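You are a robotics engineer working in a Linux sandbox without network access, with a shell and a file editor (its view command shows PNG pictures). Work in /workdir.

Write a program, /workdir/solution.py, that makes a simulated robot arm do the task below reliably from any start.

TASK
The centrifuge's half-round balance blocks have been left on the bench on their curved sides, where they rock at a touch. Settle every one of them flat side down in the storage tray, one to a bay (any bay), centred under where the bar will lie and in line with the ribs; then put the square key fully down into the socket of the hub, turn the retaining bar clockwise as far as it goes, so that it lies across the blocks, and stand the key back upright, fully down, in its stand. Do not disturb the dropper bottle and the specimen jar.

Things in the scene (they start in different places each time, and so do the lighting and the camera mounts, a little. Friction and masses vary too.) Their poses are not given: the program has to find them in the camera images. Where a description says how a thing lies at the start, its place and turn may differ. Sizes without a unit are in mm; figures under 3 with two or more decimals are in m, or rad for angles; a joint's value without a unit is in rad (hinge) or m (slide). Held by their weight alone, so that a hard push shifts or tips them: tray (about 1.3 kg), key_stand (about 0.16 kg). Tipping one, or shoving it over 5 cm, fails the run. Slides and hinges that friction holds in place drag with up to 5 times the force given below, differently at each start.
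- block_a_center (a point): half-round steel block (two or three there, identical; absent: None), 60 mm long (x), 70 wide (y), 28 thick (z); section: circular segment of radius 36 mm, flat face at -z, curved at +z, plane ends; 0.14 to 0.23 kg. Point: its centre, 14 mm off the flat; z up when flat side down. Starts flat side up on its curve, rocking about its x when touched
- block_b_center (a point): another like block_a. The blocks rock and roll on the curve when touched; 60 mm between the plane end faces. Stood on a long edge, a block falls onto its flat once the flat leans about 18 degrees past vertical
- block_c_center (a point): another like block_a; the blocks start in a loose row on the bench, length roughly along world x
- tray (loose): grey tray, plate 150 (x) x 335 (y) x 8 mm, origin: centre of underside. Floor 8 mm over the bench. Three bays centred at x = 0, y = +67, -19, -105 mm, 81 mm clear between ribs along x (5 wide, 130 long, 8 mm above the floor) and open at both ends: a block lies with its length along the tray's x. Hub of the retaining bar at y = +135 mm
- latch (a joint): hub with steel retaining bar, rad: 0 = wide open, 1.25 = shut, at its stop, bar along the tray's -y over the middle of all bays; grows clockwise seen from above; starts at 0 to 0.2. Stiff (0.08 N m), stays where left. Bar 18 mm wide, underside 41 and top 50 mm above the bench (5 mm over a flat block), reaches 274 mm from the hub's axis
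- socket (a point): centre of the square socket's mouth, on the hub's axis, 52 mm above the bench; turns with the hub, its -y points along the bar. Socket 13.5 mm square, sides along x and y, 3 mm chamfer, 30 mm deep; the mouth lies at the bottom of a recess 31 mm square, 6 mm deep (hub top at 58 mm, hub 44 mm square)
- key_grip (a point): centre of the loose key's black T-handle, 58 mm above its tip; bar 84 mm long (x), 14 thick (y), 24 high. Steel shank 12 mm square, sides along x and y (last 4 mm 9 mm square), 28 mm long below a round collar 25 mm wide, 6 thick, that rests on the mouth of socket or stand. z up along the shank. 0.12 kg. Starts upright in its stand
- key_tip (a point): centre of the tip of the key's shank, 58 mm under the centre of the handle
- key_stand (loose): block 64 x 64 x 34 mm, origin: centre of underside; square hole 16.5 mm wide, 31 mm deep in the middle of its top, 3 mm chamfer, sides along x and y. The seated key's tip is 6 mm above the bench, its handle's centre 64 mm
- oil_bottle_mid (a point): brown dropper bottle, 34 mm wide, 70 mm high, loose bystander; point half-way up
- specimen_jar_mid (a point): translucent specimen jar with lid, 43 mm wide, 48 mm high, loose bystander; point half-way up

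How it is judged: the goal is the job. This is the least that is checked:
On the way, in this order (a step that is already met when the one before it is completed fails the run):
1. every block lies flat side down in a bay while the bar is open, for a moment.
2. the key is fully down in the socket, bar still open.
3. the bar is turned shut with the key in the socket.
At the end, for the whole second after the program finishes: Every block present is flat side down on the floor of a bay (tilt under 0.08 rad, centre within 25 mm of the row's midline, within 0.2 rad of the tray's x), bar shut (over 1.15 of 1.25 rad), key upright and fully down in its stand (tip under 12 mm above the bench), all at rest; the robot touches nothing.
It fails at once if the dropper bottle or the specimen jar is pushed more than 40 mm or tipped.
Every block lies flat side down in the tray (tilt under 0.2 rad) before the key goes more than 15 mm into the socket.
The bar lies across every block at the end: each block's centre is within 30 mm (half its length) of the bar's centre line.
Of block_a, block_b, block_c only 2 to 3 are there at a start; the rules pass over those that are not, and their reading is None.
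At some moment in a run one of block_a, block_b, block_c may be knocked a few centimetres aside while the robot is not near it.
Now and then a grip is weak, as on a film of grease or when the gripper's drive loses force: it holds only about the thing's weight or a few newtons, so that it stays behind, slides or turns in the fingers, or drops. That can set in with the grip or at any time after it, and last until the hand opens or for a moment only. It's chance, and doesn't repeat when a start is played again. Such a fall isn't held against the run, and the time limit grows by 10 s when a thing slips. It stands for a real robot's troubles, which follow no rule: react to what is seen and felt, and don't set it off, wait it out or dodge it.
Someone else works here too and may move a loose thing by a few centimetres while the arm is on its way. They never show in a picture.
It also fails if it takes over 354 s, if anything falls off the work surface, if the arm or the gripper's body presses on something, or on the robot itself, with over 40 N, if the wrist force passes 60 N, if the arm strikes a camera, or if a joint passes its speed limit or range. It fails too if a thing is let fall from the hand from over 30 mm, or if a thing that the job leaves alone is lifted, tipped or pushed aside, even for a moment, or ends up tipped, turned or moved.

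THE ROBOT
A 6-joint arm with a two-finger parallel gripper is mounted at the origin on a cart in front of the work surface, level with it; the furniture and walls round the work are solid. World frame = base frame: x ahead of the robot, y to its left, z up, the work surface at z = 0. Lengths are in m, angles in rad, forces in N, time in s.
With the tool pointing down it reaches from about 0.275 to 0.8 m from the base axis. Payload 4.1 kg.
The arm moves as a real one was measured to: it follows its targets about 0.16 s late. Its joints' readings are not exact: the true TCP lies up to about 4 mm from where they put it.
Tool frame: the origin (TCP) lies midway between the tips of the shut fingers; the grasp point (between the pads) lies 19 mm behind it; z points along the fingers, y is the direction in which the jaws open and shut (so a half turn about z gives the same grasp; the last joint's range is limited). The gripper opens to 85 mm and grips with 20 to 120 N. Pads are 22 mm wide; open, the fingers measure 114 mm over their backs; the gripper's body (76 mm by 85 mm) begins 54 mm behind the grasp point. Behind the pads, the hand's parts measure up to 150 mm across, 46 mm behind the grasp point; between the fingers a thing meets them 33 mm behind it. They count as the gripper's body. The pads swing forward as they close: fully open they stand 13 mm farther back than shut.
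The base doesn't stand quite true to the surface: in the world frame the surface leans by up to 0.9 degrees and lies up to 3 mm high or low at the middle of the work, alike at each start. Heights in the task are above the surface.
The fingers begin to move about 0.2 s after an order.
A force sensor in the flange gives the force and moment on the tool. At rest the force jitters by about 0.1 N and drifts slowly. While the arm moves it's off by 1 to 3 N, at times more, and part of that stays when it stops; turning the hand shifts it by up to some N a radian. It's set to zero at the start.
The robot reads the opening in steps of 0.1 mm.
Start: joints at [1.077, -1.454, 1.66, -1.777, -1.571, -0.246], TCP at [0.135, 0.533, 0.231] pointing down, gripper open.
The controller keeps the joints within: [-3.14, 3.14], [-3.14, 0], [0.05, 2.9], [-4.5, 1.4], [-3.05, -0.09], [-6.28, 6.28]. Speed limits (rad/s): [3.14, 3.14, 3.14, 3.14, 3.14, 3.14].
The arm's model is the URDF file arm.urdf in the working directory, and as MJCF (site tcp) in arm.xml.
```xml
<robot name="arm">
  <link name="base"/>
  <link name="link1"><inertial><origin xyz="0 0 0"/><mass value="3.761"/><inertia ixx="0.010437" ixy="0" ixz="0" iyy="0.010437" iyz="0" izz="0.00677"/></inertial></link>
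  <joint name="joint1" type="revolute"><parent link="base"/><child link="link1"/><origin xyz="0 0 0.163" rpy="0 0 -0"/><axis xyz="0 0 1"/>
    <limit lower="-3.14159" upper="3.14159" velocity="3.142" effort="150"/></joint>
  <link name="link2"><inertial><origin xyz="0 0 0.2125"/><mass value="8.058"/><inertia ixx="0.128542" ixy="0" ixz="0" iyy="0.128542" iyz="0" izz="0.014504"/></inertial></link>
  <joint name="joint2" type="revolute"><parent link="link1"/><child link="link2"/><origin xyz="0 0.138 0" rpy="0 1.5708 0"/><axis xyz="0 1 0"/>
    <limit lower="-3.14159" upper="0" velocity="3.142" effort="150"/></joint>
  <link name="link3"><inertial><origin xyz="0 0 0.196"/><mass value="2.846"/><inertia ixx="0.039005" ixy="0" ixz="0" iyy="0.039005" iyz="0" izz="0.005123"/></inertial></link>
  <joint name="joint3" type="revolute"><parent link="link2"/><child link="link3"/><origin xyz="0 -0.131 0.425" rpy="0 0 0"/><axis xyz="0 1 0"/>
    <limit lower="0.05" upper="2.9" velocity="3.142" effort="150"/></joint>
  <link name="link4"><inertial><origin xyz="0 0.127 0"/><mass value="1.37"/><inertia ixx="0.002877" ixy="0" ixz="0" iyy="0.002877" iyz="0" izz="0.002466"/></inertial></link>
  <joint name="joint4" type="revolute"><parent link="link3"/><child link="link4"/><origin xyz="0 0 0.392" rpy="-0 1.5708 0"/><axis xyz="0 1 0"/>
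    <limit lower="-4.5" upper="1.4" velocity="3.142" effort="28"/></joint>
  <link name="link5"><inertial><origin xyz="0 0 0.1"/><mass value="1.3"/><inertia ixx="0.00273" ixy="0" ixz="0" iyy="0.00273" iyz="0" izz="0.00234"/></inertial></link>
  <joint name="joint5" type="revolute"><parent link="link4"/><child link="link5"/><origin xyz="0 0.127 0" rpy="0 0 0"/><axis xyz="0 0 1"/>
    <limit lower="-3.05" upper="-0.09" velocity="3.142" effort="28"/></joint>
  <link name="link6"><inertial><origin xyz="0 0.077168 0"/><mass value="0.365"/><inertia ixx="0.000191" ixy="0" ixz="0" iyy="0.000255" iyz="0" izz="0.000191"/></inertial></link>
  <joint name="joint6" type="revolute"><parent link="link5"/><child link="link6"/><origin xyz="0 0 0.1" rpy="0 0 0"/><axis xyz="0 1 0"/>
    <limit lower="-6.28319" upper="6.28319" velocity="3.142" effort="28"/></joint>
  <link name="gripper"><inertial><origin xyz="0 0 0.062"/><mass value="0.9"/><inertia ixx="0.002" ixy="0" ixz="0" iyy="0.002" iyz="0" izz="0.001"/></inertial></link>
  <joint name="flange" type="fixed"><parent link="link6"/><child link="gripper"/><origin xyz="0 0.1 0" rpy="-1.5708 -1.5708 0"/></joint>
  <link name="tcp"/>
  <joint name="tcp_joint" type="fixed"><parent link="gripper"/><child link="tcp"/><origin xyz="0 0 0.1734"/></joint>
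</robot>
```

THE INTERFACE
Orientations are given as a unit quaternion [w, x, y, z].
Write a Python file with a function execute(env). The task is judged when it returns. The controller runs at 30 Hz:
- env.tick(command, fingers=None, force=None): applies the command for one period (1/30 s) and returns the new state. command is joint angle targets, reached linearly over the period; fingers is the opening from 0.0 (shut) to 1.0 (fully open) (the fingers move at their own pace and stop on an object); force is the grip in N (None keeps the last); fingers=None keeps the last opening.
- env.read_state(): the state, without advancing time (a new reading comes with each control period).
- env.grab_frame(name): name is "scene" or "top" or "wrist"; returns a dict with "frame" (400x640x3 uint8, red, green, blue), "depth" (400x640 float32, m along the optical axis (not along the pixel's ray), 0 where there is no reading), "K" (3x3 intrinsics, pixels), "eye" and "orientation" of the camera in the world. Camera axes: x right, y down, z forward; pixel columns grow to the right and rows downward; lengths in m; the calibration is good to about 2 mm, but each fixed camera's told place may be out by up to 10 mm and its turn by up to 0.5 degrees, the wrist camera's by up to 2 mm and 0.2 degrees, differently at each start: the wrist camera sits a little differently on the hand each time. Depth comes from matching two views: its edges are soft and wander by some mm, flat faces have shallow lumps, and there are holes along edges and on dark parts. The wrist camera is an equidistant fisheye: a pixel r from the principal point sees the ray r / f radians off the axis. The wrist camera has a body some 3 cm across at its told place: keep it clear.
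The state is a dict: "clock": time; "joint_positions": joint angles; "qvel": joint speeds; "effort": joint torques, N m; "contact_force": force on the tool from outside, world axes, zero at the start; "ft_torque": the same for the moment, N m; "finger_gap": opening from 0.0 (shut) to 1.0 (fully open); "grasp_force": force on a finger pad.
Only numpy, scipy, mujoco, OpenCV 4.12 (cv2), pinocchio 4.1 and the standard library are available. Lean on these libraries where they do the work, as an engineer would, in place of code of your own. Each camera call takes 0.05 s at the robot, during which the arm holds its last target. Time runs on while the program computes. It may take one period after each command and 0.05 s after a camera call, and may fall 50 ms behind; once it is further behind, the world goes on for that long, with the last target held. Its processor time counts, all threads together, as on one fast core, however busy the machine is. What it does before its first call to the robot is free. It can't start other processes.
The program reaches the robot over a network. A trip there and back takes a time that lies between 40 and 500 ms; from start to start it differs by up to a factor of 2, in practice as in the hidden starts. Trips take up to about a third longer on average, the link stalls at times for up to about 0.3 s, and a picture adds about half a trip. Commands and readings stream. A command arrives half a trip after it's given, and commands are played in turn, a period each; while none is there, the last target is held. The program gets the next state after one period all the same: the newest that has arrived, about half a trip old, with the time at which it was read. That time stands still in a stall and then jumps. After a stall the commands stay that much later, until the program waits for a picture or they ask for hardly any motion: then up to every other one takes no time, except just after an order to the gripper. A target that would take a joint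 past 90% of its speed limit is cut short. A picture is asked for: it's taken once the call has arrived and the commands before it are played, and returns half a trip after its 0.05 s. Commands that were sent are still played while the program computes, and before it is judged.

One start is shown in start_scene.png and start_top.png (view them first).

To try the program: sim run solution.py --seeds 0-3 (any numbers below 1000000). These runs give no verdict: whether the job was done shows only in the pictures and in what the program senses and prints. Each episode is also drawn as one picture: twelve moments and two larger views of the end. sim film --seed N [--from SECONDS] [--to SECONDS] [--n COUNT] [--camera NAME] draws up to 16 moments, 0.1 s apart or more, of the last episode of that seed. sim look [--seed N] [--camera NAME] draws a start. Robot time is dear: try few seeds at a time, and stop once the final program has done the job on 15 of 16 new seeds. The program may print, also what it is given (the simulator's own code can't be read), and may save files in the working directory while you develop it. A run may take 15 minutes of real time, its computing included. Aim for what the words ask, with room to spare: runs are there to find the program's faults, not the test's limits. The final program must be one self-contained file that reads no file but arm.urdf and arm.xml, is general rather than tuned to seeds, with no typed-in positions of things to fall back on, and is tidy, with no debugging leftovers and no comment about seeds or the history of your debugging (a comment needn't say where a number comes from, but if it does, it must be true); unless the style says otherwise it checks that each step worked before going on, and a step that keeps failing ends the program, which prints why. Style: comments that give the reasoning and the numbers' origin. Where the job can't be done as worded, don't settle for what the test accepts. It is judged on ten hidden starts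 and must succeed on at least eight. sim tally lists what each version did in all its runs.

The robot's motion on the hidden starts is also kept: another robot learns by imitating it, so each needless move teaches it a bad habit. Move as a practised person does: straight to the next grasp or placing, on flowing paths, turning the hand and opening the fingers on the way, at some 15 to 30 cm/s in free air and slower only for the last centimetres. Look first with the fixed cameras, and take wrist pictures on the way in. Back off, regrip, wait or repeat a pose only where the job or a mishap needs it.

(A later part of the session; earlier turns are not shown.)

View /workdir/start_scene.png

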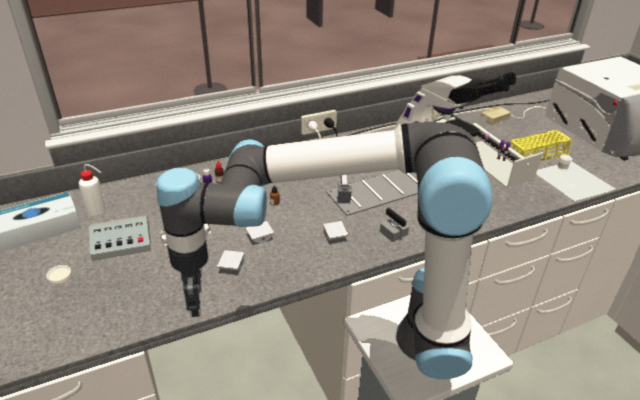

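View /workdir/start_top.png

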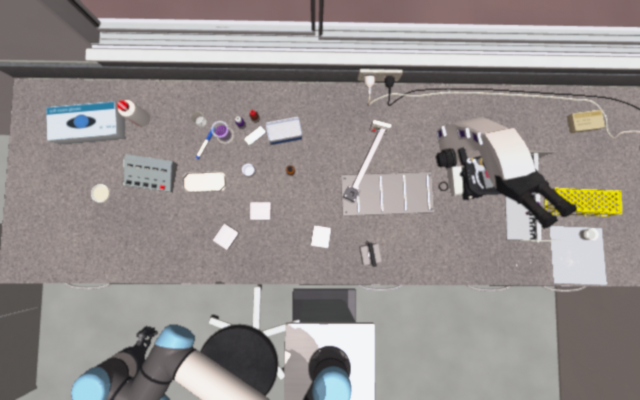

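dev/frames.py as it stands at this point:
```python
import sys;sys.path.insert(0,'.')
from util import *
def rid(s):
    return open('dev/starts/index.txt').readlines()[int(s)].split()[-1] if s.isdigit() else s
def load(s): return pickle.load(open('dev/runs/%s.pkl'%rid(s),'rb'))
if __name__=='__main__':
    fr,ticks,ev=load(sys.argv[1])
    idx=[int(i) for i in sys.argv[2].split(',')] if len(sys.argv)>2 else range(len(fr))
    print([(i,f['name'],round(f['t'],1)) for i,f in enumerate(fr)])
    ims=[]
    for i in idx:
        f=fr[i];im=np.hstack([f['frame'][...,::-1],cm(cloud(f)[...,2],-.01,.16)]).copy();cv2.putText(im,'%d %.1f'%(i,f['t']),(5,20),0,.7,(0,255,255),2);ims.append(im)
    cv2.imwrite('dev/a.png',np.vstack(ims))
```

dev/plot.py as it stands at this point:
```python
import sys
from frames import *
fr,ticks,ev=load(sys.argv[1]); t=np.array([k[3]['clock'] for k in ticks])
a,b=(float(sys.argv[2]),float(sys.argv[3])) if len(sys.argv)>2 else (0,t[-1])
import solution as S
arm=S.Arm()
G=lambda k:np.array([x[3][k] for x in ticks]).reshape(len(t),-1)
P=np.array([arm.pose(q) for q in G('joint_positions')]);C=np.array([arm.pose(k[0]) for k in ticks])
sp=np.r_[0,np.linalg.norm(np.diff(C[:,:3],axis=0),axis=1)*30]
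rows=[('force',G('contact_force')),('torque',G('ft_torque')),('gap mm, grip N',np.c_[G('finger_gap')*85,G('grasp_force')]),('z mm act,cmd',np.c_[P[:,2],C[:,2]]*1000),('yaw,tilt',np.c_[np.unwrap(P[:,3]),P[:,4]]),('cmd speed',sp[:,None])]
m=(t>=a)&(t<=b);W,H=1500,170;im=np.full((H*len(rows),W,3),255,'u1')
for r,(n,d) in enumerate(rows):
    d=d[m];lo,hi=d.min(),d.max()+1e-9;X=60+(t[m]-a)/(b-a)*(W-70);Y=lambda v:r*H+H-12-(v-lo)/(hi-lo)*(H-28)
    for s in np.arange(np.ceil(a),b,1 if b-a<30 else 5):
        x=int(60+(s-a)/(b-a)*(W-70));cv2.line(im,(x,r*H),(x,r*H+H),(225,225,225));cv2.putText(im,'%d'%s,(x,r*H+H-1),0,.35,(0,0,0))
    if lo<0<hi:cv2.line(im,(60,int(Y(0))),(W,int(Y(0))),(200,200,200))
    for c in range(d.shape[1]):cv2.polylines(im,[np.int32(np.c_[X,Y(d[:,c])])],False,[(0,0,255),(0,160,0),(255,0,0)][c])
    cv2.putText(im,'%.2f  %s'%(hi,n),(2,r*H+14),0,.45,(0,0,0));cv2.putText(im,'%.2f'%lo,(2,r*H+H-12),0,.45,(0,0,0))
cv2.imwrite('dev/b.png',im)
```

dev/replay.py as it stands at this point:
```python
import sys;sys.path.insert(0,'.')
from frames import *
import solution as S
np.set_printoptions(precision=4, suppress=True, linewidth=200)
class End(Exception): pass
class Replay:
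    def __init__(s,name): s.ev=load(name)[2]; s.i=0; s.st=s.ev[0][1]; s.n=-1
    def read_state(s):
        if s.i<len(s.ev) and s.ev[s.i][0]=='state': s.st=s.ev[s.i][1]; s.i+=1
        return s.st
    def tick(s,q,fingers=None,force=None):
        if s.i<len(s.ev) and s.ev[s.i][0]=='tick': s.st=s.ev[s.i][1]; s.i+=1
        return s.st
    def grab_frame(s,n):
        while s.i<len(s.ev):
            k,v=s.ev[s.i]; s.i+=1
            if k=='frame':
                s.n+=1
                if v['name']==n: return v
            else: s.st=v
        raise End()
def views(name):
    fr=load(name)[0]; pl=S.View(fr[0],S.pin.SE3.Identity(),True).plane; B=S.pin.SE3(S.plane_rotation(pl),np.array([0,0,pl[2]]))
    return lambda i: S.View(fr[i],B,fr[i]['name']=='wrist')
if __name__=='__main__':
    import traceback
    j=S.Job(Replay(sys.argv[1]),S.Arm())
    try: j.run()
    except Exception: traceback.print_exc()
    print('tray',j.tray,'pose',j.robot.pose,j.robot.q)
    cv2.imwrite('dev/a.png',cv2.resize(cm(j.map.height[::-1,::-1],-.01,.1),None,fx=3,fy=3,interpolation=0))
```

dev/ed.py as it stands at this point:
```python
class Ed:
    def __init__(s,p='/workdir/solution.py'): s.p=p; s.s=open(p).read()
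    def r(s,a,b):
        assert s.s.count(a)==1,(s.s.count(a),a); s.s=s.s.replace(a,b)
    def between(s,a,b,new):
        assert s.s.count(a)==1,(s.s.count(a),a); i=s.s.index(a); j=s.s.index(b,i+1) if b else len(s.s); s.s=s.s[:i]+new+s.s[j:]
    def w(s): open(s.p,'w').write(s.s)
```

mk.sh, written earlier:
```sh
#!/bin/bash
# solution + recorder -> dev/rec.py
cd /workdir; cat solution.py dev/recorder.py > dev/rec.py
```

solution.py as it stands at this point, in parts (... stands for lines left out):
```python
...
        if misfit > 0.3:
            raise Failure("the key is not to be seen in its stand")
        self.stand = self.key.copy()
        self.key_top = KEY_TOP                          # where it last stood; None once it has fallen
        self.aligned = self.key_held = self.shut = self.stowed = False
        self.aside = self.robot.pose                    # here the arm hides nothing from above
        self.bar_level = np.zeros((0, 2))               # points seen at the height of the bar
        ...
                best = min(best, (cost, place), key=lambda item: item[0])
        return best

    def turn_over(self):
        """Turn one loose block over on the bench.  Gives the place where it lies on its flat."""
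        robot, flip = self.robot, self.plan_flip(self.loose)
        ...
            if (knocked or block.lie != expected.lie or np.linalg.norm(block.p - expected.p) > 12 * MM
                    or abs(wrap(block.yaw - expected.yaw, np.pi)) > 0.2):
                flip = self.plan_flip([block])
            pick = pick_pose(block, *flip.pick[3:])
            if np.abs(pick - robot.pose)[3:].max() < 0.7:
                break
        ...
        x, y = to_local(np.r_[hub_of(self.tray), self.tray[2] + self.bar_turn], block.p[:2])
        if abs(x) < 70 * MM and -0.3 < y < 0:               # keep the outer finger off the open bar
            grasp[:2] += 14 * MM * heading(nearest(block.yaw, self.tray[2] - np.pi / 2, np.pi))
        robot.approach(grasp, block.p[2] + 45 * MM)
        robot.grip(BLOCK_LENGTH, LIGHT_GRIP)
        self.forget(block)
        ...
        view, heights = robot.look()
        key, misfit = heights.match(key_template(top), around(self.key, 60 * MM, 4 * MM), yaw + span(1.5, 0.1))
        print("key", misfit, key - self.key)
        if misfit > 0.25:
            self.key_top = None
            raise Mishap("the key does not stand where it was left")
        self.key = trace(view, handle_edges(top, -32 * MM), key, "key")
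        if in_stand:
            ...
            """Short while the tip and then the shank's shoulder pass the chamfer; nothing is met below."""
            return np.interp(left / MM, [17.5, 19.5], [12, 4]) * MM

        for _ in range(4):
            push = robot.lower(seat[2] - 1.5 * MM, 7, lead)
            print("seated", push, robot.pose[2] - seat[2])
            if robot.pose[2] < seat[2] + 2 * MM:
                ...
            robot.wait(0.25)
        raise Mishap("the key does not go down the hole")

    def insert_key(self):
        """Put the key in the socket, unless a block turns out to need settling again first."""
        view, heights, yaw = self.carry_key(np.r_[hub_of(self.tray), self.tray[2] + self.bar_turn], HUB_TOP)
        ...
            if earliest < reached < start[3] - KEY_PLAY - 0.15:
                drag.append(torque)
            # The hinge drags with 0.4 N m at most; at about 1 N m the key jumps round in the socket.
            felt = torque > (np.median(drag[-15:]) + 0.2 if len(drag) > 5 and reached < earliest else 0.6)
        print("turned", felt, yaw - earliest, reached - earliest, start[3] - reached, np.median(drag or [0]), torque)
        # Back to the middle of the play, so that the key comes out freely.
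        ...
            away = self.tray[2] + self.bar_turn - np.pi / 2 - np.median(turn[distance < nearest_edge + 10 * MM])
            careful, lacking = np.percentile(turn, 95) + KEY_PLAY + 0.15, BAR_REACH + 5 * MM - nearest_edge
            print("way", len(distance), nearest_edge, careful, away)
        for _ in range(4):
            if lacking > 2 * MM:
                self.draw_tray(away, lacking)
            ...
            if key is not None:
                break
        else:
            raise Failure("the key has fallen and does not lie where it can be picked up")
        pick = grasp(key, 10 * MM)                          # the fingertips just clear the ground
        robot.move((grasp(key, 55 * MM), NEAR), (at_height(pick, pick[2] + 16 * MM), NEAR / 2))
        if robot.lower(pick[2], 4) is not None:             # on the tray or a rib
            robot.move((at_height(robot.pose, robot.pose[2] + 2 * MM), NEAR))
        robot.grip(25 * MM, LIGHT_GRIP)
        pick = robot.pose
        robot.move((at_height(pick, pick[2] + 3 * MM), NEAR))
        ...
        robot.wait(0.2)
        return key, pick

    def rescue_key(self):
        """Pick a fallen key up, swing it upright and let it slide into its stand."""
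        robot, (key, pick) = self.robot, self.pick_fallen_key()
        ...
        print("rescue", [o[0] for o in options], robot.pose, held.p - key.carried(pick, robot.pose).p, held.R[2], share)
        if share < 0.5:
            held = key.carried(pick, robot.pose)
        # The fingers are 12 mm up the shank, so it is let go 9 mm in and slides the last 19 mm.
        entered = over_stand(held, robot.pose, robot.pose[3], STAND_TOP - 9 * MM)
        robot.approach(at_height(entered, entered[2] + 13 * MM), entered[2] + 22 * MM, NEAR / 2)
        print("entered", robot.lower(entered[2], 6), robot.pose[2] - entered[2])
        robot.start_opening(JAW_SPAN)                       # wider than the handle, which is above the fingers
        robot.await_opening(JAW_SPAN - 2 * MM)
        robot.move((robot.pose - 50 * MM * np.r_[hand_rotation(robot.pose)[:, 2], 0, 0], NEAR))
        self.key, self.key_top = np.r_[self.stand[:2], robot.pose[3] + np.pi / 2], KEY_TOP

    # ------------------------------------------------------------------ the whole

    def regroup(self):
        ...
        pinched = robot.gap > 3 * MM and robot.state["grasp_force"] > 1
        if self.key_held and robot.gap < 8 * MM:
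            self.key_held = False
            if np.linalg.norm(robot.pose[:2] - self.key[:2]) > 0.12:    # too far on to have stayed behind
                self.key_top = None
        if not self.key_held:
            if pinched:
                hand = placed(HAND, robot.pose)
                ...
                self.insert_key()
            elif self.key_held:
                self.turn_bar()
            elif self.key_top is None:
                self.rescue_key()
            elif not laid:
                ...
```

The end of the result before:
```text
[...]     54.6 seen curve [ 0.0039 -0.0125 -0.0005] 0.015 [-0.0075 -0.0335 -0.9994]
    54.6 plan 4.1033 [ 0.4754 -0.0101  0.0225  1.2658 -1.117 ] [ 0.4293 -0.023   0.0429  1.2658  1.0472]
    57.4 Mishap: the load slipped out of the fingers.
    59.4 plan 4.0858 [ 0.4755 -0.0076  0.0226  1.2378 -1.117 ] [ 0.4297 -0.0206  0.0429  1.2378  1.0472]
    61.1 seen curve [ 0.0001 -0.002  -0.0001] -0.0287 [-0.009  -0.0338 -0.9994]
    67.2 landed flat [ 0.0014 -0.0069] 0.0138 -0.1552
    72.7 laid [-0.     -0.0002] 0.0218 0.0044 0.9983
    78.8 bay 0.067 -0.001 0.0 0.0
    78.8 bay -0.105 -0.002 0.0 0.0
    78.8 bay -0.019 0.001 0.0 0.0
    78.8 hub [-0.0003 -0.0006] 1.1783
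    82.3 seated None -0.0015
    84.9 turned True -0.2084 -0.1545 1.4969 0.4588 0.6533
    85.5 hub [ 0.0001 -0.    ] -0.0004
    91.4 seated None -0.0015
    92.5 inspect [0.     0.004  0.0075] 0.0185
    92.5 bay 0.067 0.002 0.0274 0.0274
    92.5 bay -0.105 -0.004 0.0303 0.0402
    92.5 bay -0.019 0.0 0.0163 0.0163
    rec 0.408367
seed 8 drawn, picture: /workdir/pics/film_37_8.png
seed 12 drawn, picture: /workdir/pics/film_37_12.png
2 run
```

```bash
cd /workdir; python3 dev/frames.py 3 13,14,15; python3 dev/plot.py 3 41 56; cat > dev/t11.py <<'E'
from replay import *
pf=S.Job.plan_flip;S.print=lambda*a:None;ims=[]
def P(self,bl):
    f=pf(self,bl);h=self.height_without(f.block);ob=self.obstacles(h);c=ob.clearance(S.placed(S.HAND,f.pick));print(f.pick,c.min(),c.argmin(),ob.clearance(S.placed(S.HAND,f.place)).min())
    im=cv2.resize(cm(h,0,.07),None,fx=4,fy=4,interpolation=0)
    for b in S.placed(S.HAND,f.pick): p=(b[:2]-self.map.LOW)*1000;cv2.circle(im,(int(p[1]),int(p[0])),int(b[3]*1000),(255,255,255))
    ims.append(im[150:700,500:1350][::-1,::-1]);return f
S.Job.plan_flip=P
try:S.Job(Replay(sys.argv[1]),S.Arm()).run()
except (End,S.Failure):pass
cv2.imwrite('dev/c.png',np.vstack([np.hstack(ims[i:i+2]) for i in range(max(0,len(ims)-6),len(ims)-1,2)]))
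E
python3 dev/t11.py 12
```

View /workdir/dev/a.png

View /workdir/dev/c.png

```text
[(0, 'wrist', 0), (1, 'top', 0), (2, 'wrist', 2.5), (3, 'wrist', 8.7), (4, 'wrist', 13.1), (5, 'top', 14.8), (6, 'wrist', 15.3), (7, 'wrist', 17.3), (8, 'wrist', 23.6), (9, 'wrist', 27.8), (10, 'wrist', 29.7), (11, 'wrist', 31.6), (12, 'wrist', 36.5), (13, 'wrist', 38.6), (14, 'wrist', 46.1), (15, 'wrist', 56.4), (16, 'wrist', 58.3), (17, 'wrist', 60.2), (18, 'wrist', 62.1), (19, 'wrist', 63.9), (20, 'wrist', 65.8), (21, 'wrist', 67.7)]
[ 0.535   0.423   0.0234  1.6508 -1.117 ] 0.024852920654231902 7 0.0326966587581725
[ 0.5209  0.1732  0.023   3.0908 -1.117 ] 0.019613938578424906 5 0.025953004966104226
[ 0.5417  0.3604  0.023   2.1308 -1.117 ] 0.026857201315835546 0 0.03290828789733517
[ 0.4275  0.3386  0.0234  2.4508 -1.117 ] 0.10885280320485582 18 0.09710251182270924
[ 0.4713  0.0021  0.023   1.2508 -1.117 ] -0.01087674229357815 2 0.034594840656686
[ 0.4754 -0.0101  0.0225  1.2658 -1.117 ] -0.011353473930576563 2 0.031051416421652083
[ 0.4755 -0.0076  0.0226  1.2378 -1.117 ] -0.011239220452253403 2 0.031051354909940123
```

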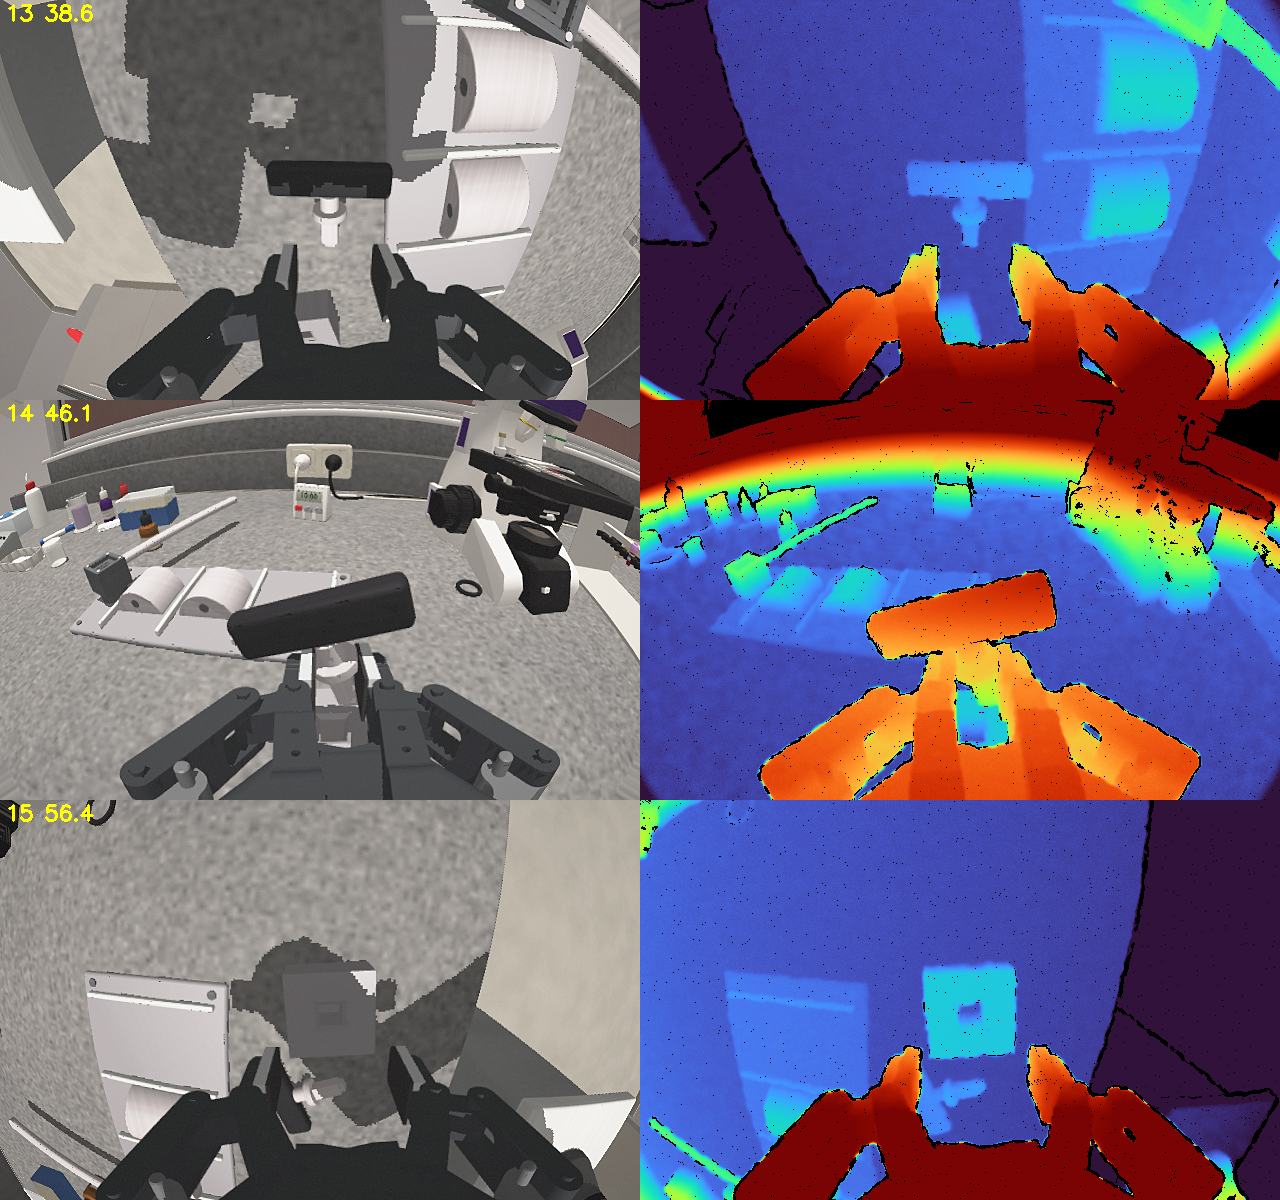

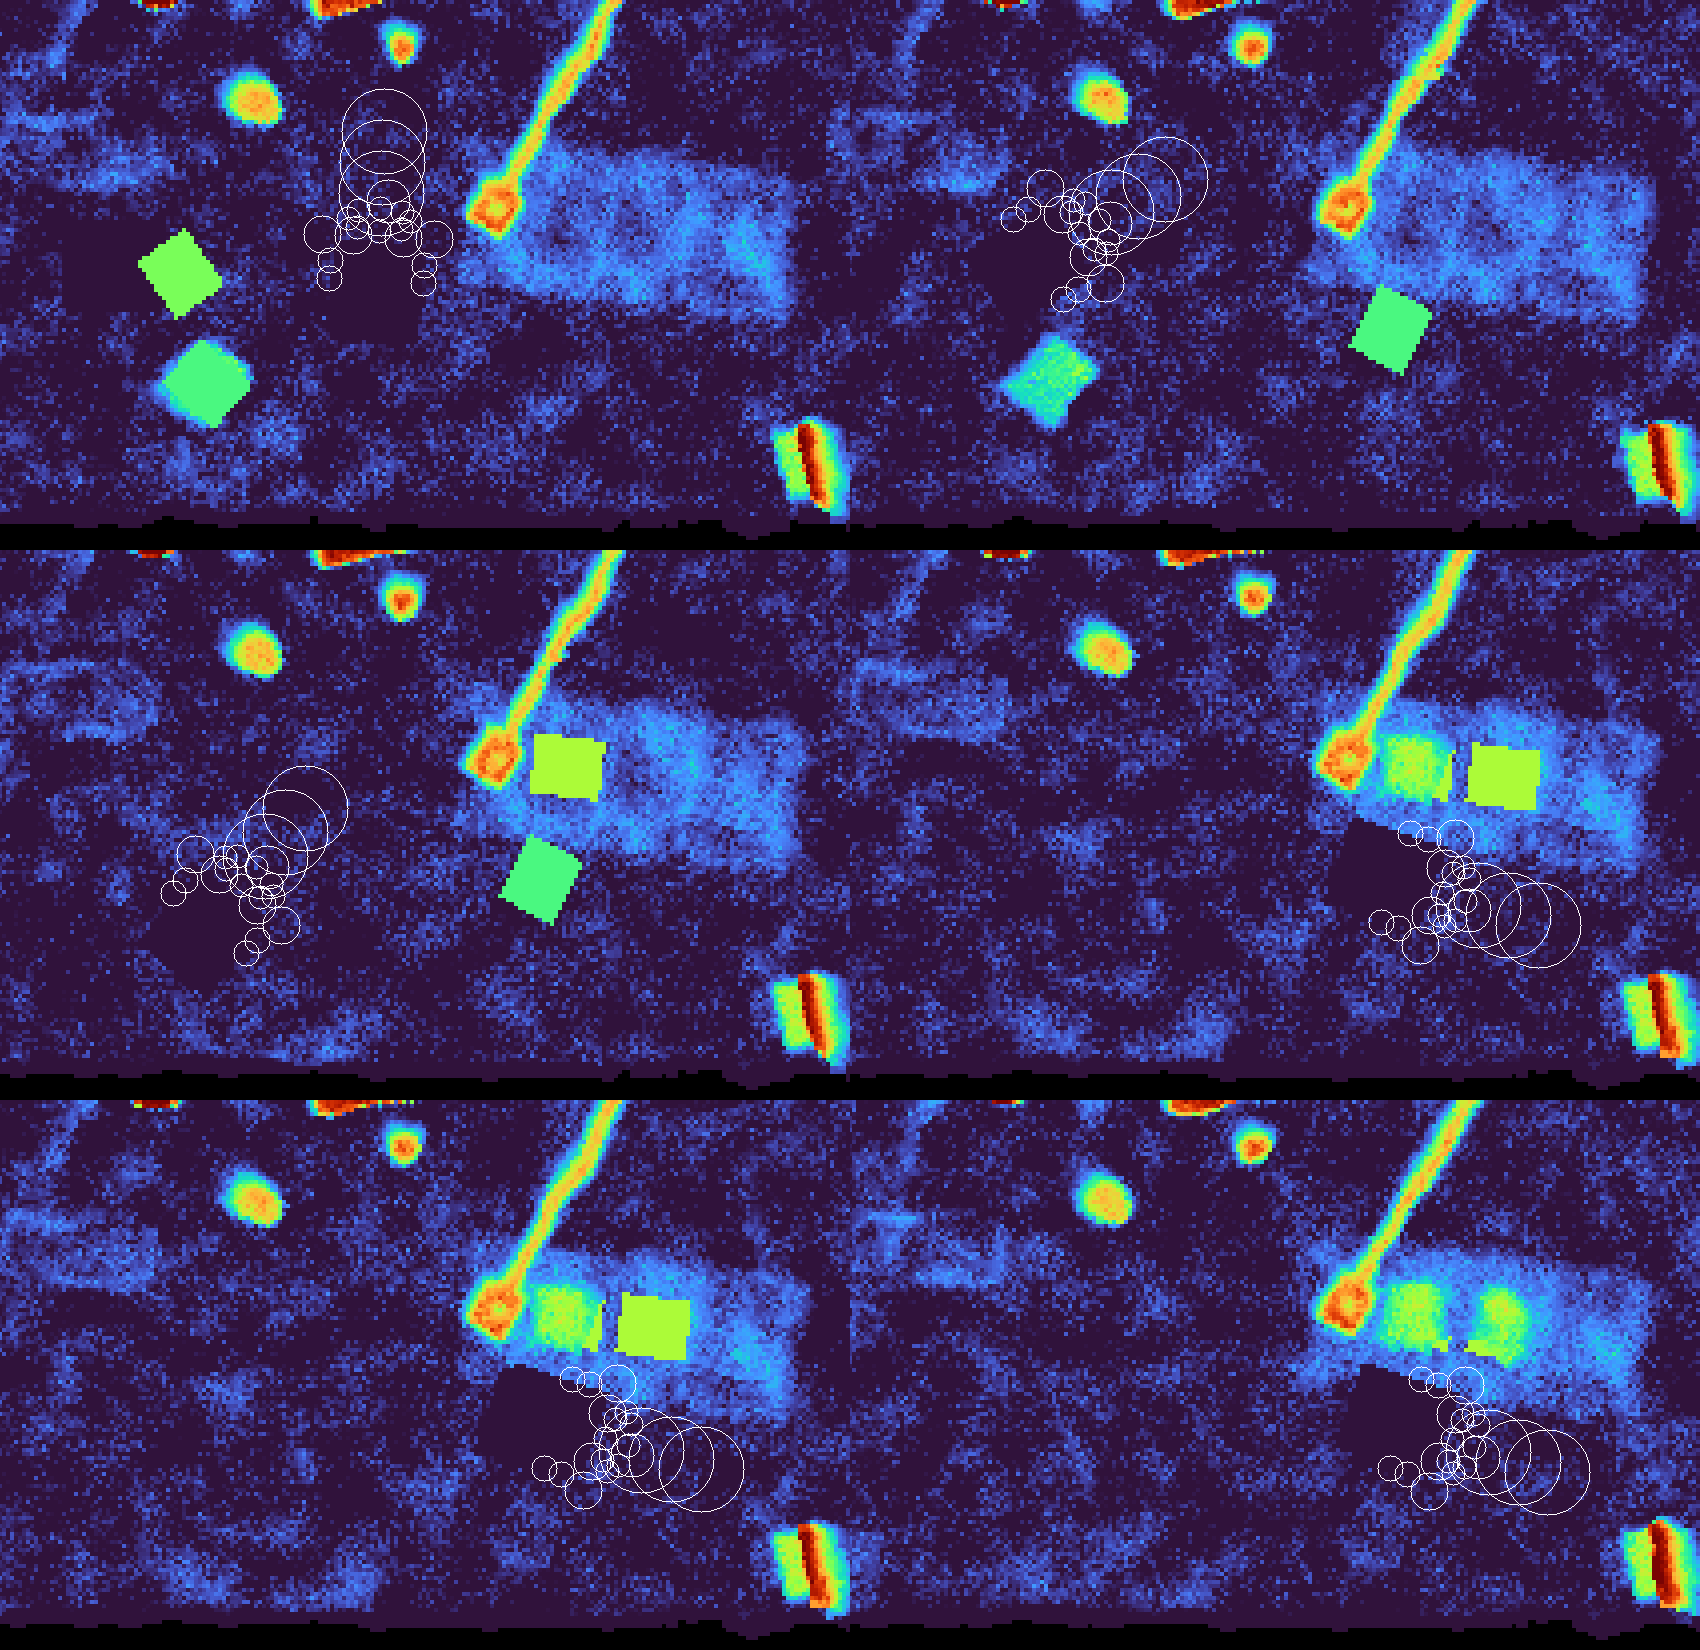

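```bash
cd /workdir; cat > dev/e12.py <<'E'
from ed import Ed
e=Ed()
e.between('''        robot.grip(25 * MM, LIGHT_GRIP)''',"    def rescue_key",'''        robot.grip(25 * MM, LIGHT_GRIP)                     # a hard squeeze would cant the thin collar
        return key, robot.pose

''')
e.between('''        for _ in range(4):
            push = robot.lower(seat''',"    def insert_key",'''        self.feel_into_hole(seat[2] - 1.5 * MM, lead)

    def feel_into_hole(self, z, lead):
        """Lower the key to z or to a contact just above it, following the chamfer if it catches."""
        robot = self.robot
        for _ in range(5):
            push = robot.lower(z, 7, lead)
            print("seated", push, robot.pose[2] - z)
            if robot.pose[2] < z + 3.5 * MM:
                return
            side = np.linalg.norm(push[:2])
            if side < 1:
                break
            robot.move((robot.pose + (*(push[:2] / side * 1.2 * MM), 0, 0, 0), NEAR / 8))
            robot.wait(0.25)
        raise Mishap("the key does not go down the hole")

''')
e.r('''        print("entered", robot.lower(entered[2], 6), robot.pose[2] - entered[2])
''','''        self.feel_into_hole(entered[2], lambda left: 3 * MM)
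''')
e.r("STAND_TOP - 9 * MM)","STAND_TOP - 11 * MM)")
e.r("entered[2] + 13 * MM), entered[2] + 22 * MM","entered[2] + 15 * MM), entered[2] + 24 * MM")
e.r("so it is let go 9 mm in and slides the last 19 mm.","so it is let go 11 mm in and slides the last 17 mm.")
e.r('''        if misfit > 0.25:
            self.key_top = None
''','''        if misfit > 0.12:
            self.key_fallen = True
''')
e.r('''            if np.linalg.norm(robot.pose[:2] - self.key[:2]) > 0.12:    # too far on to have stayed behind
                self.key_top = None
''','''            self.key_fallen = np.linalg.norm(robot.pose[:2] - self.key[:2]) > 0.12  # else it may have stayed behind
''')
e.r("elif self.key_top is None:","elif self.key_fallen:")
e.r("# where it last stood; None once it has fallen","# where it last stood: in the stand or the socket")
e.r("self.aligned = self.key_held =","self.aligned = self.key_fallen = self.key_held =")
e.r('''            raise Failure("the key has fallen and does not lie where it can be picked up")''','''            self.key_fallen = False                         # so it is looked for where it last stood
            raise Mishap("the key is not lying anywhere that it could be picked up")''')
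e.r('''robot.pose[3] + np.pi / 2], KEY_TOP
''','''robot.pose[3] + np.pi / 2], KEY_TOP
        self.key_fallen = False
''')
e.r("reached < earliest else 0.6)","reached < earliest else 0.68)")
e.r('''    def turn_over(self):''','''    def over_plate(self, grasp, block):
        """The grasp, raised if a finger would come down on the tray's plate beside the block."""
        fingers = placed(HAND[:4], grasp)[:, :2]
        beside = block.lowest() < PLATE_TOP / 2 and on_tray(self.tray, fingers, 12 * MM).any()
        return at_height(grasp, grasp[2] + 5 * MM * beside)

    def turn_over(self):''')
e.r("pick = pick_pose(block, *flip.pick[3:])","pick = self.over_plate(pick_pose(block, *flip.pick[3:]), block)")
e.r("        robot.approach(grasp, block.p[2] + 45 * MM)","        grasp = self.over_plate(grasp, block)\n        robot.approach(grasp, block.p[2] + 45 * MM)")
e.w()
E
python3 dev/e12.py; dev/mk.sh; (cat dev/rec.py; echo "PLAN={5:44}"; cat dev/inj_drop.py) > dev/inj.py; sim run dev/inj.py --seeds 3,7 | grep -v -E " (held|stowed|seen|plan|landed|laid) ";  sim run dev/rec.py --seeds 0 | tail -22
```

```text
seed 3: stopped at 52.49 s: the arm or the gripper's body pressed on something with over 40 N (arm wrist2 on microscope_c3) (52.49 s, 0.68 s of it while the program computed)
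  peaks (forces smoothed over 0.04 s; joint_speed as a share of its limit): {'wrist_N': 6.29, 'joint_speed': 0.52}; upsets: ['tray was moved 25 mm at 12.2 s', 'block_c knocked at 34.5 s']
  printed:
    31.6 key 0.0145 [-0.008  0.002 -0.15 ]
    31.6 stand 0.1512 [ 0.004 -0.002 -0.025]
    INJECT 34.4167
    35.3 Mishap: the load slipped out of the fingers.
    36.4 stand 0.0536 [-0.002  0.     0.025]
    36.4 fallen [(None, 0.85), (array([ 0.4634, -0.1102,  0.0124]), 0.98), (array([ 0.4632, -0.1101,  0.0124]), 0.99), (array([ 0.6625, -0.4514,  0.0289]), 0.73), (array([ 0.4311, -0.2336,  0.0281]), 0.61)]
    38.5 stand 0.2107 [ 0.004  0.    -0.05 ]
    38.5 fallen [(None, 0.85), (array([ 0.4666, -0.1089,  0.0129]), 0.96), (array([ 0.4633, -0.1095,  0.0126]), 0.99), (array([ 0.5813, -0.1088,  0.0387]), 0.85), (array([ 0.5879, -0.1155,  0.0347]), 0.74)]
    45.8 rescue [np.float64(3.0096600774286486), np.float64(0.3929404745730401), np.float64(0.3929404745730401)] [ 0.427  -0.2524  0.0937  3.3006 -1.2566] [0.0018 0.0004 0.0008] [ 0.0062 -0.0019  1.    ] 0.9359
    49.3 seated None 0.0
    rec 0.431790
seed 7: stopped at 103.37 s: the force at the wrist passed 60 N (103.37 s, 1.29 s of it while the program computed)
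  peaks (forces smoothed over 0.04 s; joint_speed as a share of its limit): {'wrist_N': 60.37, 'joint_speed': 0.71}; upsets: ['block_b knocked at 33.5 s']
  printed:
    30.8 key 0.0145 [ 0.002 -0.002  0.075]
    30.8 stand 0.1411 [0. 0. 0.]
    INJECT 33.4917
    34.3 Mishap: the load slipped out of the fingers.
    35.4 stand 0.2518 [-0.034  0.054 -0.4  ]
    35.4 fallen [(None, 0.85), (array([ 0.4918, -0.0958,  0.0123]), 0.99), (array([ 0.4917, -0.0958,  0.0123]), 1.0), (array([ 0.538 , -0.186 ,  0.0205]), 0.0), (array([ 0.5875, -0.0881,  0.0293]), 0.74)]
    36.7 stand 0.2357 [ 0.018 -0.01  -0.45 ]
    36.7 fallen [(None, 0.85), (array([ 0.4933, -0.0949,  0.0125]), 1.0), (array([ 0.4936, -0.0949,  0.0126]), 0.99), (array([ 0.5375, -0.1703,  0.0275]), 0.7), (array([ 0.5356, -0.185 ,  0.033 ]), 0.87)]
    43.4 rescue [np.float64(3.0096600774286486), np.float64(1.8302097279430996), np.float64(0.3552883875404516)] [ 0.4116 -0.2205  0.0943  0.4975 -1.2566] [-0.0003 -0.0016  0.    ] [-0.0217  0.0091  0.9997] 0.9522
    46.2 seated [-1.7335 -0.0498  7.1114] 0.0064
    47.2 seated [-2.6772  0.8586  8.2274] 0.006
    48.3 seated [-3.7811  1.0437  9.4335] 0.0057
    49.4 seated [-3.0878  0.6852  9.2748] 0.0055
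    50.4 seated [-3.1319  0.3756  9.7103] 0.0052
    51.1 Mishap: the key does not go down the hole.
    54.5 stand 0.0161 [-0.012  0.006  0.1  ]
    54.5 fallen [(None, 0.85), (array([ 0.4799, -0.1704,  0.0121]), 0.98), (array([ 0.445 , -0.2019,  0.0226]), 0.51), (array([ 0.5715, -0.1929,  0.0279]), 0.59), (array([ 0.4297, -0.2128,  0.0277]), 0.73)]
    57.4 stand 0.0839 [0.    0.002 0.1  ]
    57.4 fallen [(None, 0.85), (array([ 0.4785, -0.1689,  0.0125]), 1.0), (array([ 0.4787, -0.1695,  0.0125]), 1.0), (array([ 0.5537, -0.2011,  0.0259]), 0.45), (array([ 0.5447, -0.1972,  0.0257]), 0.75)]
    68.6 rescue [np.float64(1.4490408973473432), np.float64(0.5295569039733609), np.float64(0.5295569039733617)] [ 0.405  -0.211   0.0958  0.5233 -1.2566] [-0.0006 -0.0009 -0.0002] [0.0182 0.0142 0.9997] 0.9366
    71.9 seated None 0.0
    76.6 key 0.3694 [ 0.018   0.064  -3.8666]
    76.6 Mishap: the key does not stand where it was left.
    78.3 stand 0.0375 [-0.04   0.028  0.225]
    78.3 fallen [(None, 0.85), (array([ 0.3321, -0.2579,  0.0126]), 0.99), (array([ 0.3331, -0.2585,  0.0125]), 0.99), (array([ 0.604 , -0.0875,  0.0295]), 0.65), (array([ 0.6123, -0.0867,  0.0341]), 0.74)]
    79.6 stand 0.0536 [ 0.002 -0.002 -0.025]
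    79.6 fallen [(None, 0.85), (array([ 0.3324, -0.2593,  0.0128]), 1.0), (array([ 0.3329, -0.2592,  0.0127]), 1.0), (array([ 0.5694, -0.1827,  0.0383]), 0.82), (array([ 0.5464, -0.1718,  0.0362]), 0.74)]
    86.5 rescue [np.float64(0.3884888461184688), np.float64(2.1886620187409944), np.float64(2.1886620187409944)] [ 0.3653 -0.1866  0.0969  0.7875 -1.2566] [-0.0008  0.0011  0.0008] [-0.0191 -0.001   0.9998] 0.929
    89.3 seated [-2.1173 -1.8165 11.8653] 0.0063
    90.3 seated [-1.3896 -0.442   7.4385] 0.0061
    91.4 seated [-2.568  -0.7063  8.9263] 0.0056
    92.9 seated None 0.0
    96.8 key 0.3984 [-0.008   0.066  -4.2416]
    96.8 Mishap: the key does not stand where it was left.
    98.6 stand 0.0129 [ 0.01  -0.044 -0.125]
    98.6 fallen [(None, 0.85), (array([ 0.3368, -0.2525,  0.0123]), 0.98), (array([ 0.3366, -0.2527,  0.0125]), 0.97), (array([ 0.5399, -0.1735,  0.0312]), 0.63), (array([ 0.3663, -0.2165,  0.0277]), 0.77)]
    101.8 stand 0.1332 [-0.004  0.002  0.1  ]
    101.8 fallen [(None, 0.85), (array([ 0.3386, -0.249 ,  0.0131]), 0.95), (array([ 0.3411, -0.2495,  0.0158]), 0.77), (array([ 0.3524, -0.2209,  0.0237]), 0.5), (array([ 0.3542, -0.2185,  0.0277]), 0.71)]
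    rec 0.427894
seed 3 drawn, picture: /workdir/pics/film_39_3.png
seed 7 drawn, picture: /workdir/pics/film_39_7.png
2 run
    43.9 way 2250 0.2605 0.57 -0.84
    43.9 Something stands in the bar's way: drawing the hub 20 mm away from it.
    45.0 drawn [-0.0053  0.0066  0.0774] [ 0.0018 -0.0015  0.0034]
    45.0 hub [-0. -0.] 1.0863
    48.6 turned True -0.2168 -0.1555 1.3316 0.3454 0.5777
    49.2 hub [ 0.0003 -0.    ] -0.0042
    51.7 in hand [-0.0001  0.0009 -0.0036] -0.0028
    51.7 stand 0.0429 [-0.002  0.    -0.025]
    55.0 seated [-2.918   2.7285 11.7247] 0.0013
    56.0 stowed [0.076  0.0764 0.0762 0.0761 0.0758 0.0761 0.0756 0.076  0.0757 0.076  0.076  0.076  0.0763]
    56.0 inspect [ 0.004  -0.01   -0.0225] 0.0302
    56.0 bay 0.067 -0.0013 0.1287 0.1287
    56.0 bay -0.019 -0.068 0.1028 0.5318
    57.8 landed flat [0.0031 0.0013] 0.022 0.0026
    65.8 landed flat [0.0031 0.0017] 0.0221 0.0112
    65.8 inspect [ 0.     -0.006  -0.0425] 0.0923
    65.8 bay 0.067 0.0 0.0168 0.0168
    65.8 bay -0.019 0.0 0.3 0.3
    65.8 Done: the blocks lie in the tray, the bar is shut and the key is in its stand.
    rec 0.432632
seed 0 drawn, picture: /workdir/pics/film_40_0.png
1 run
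```

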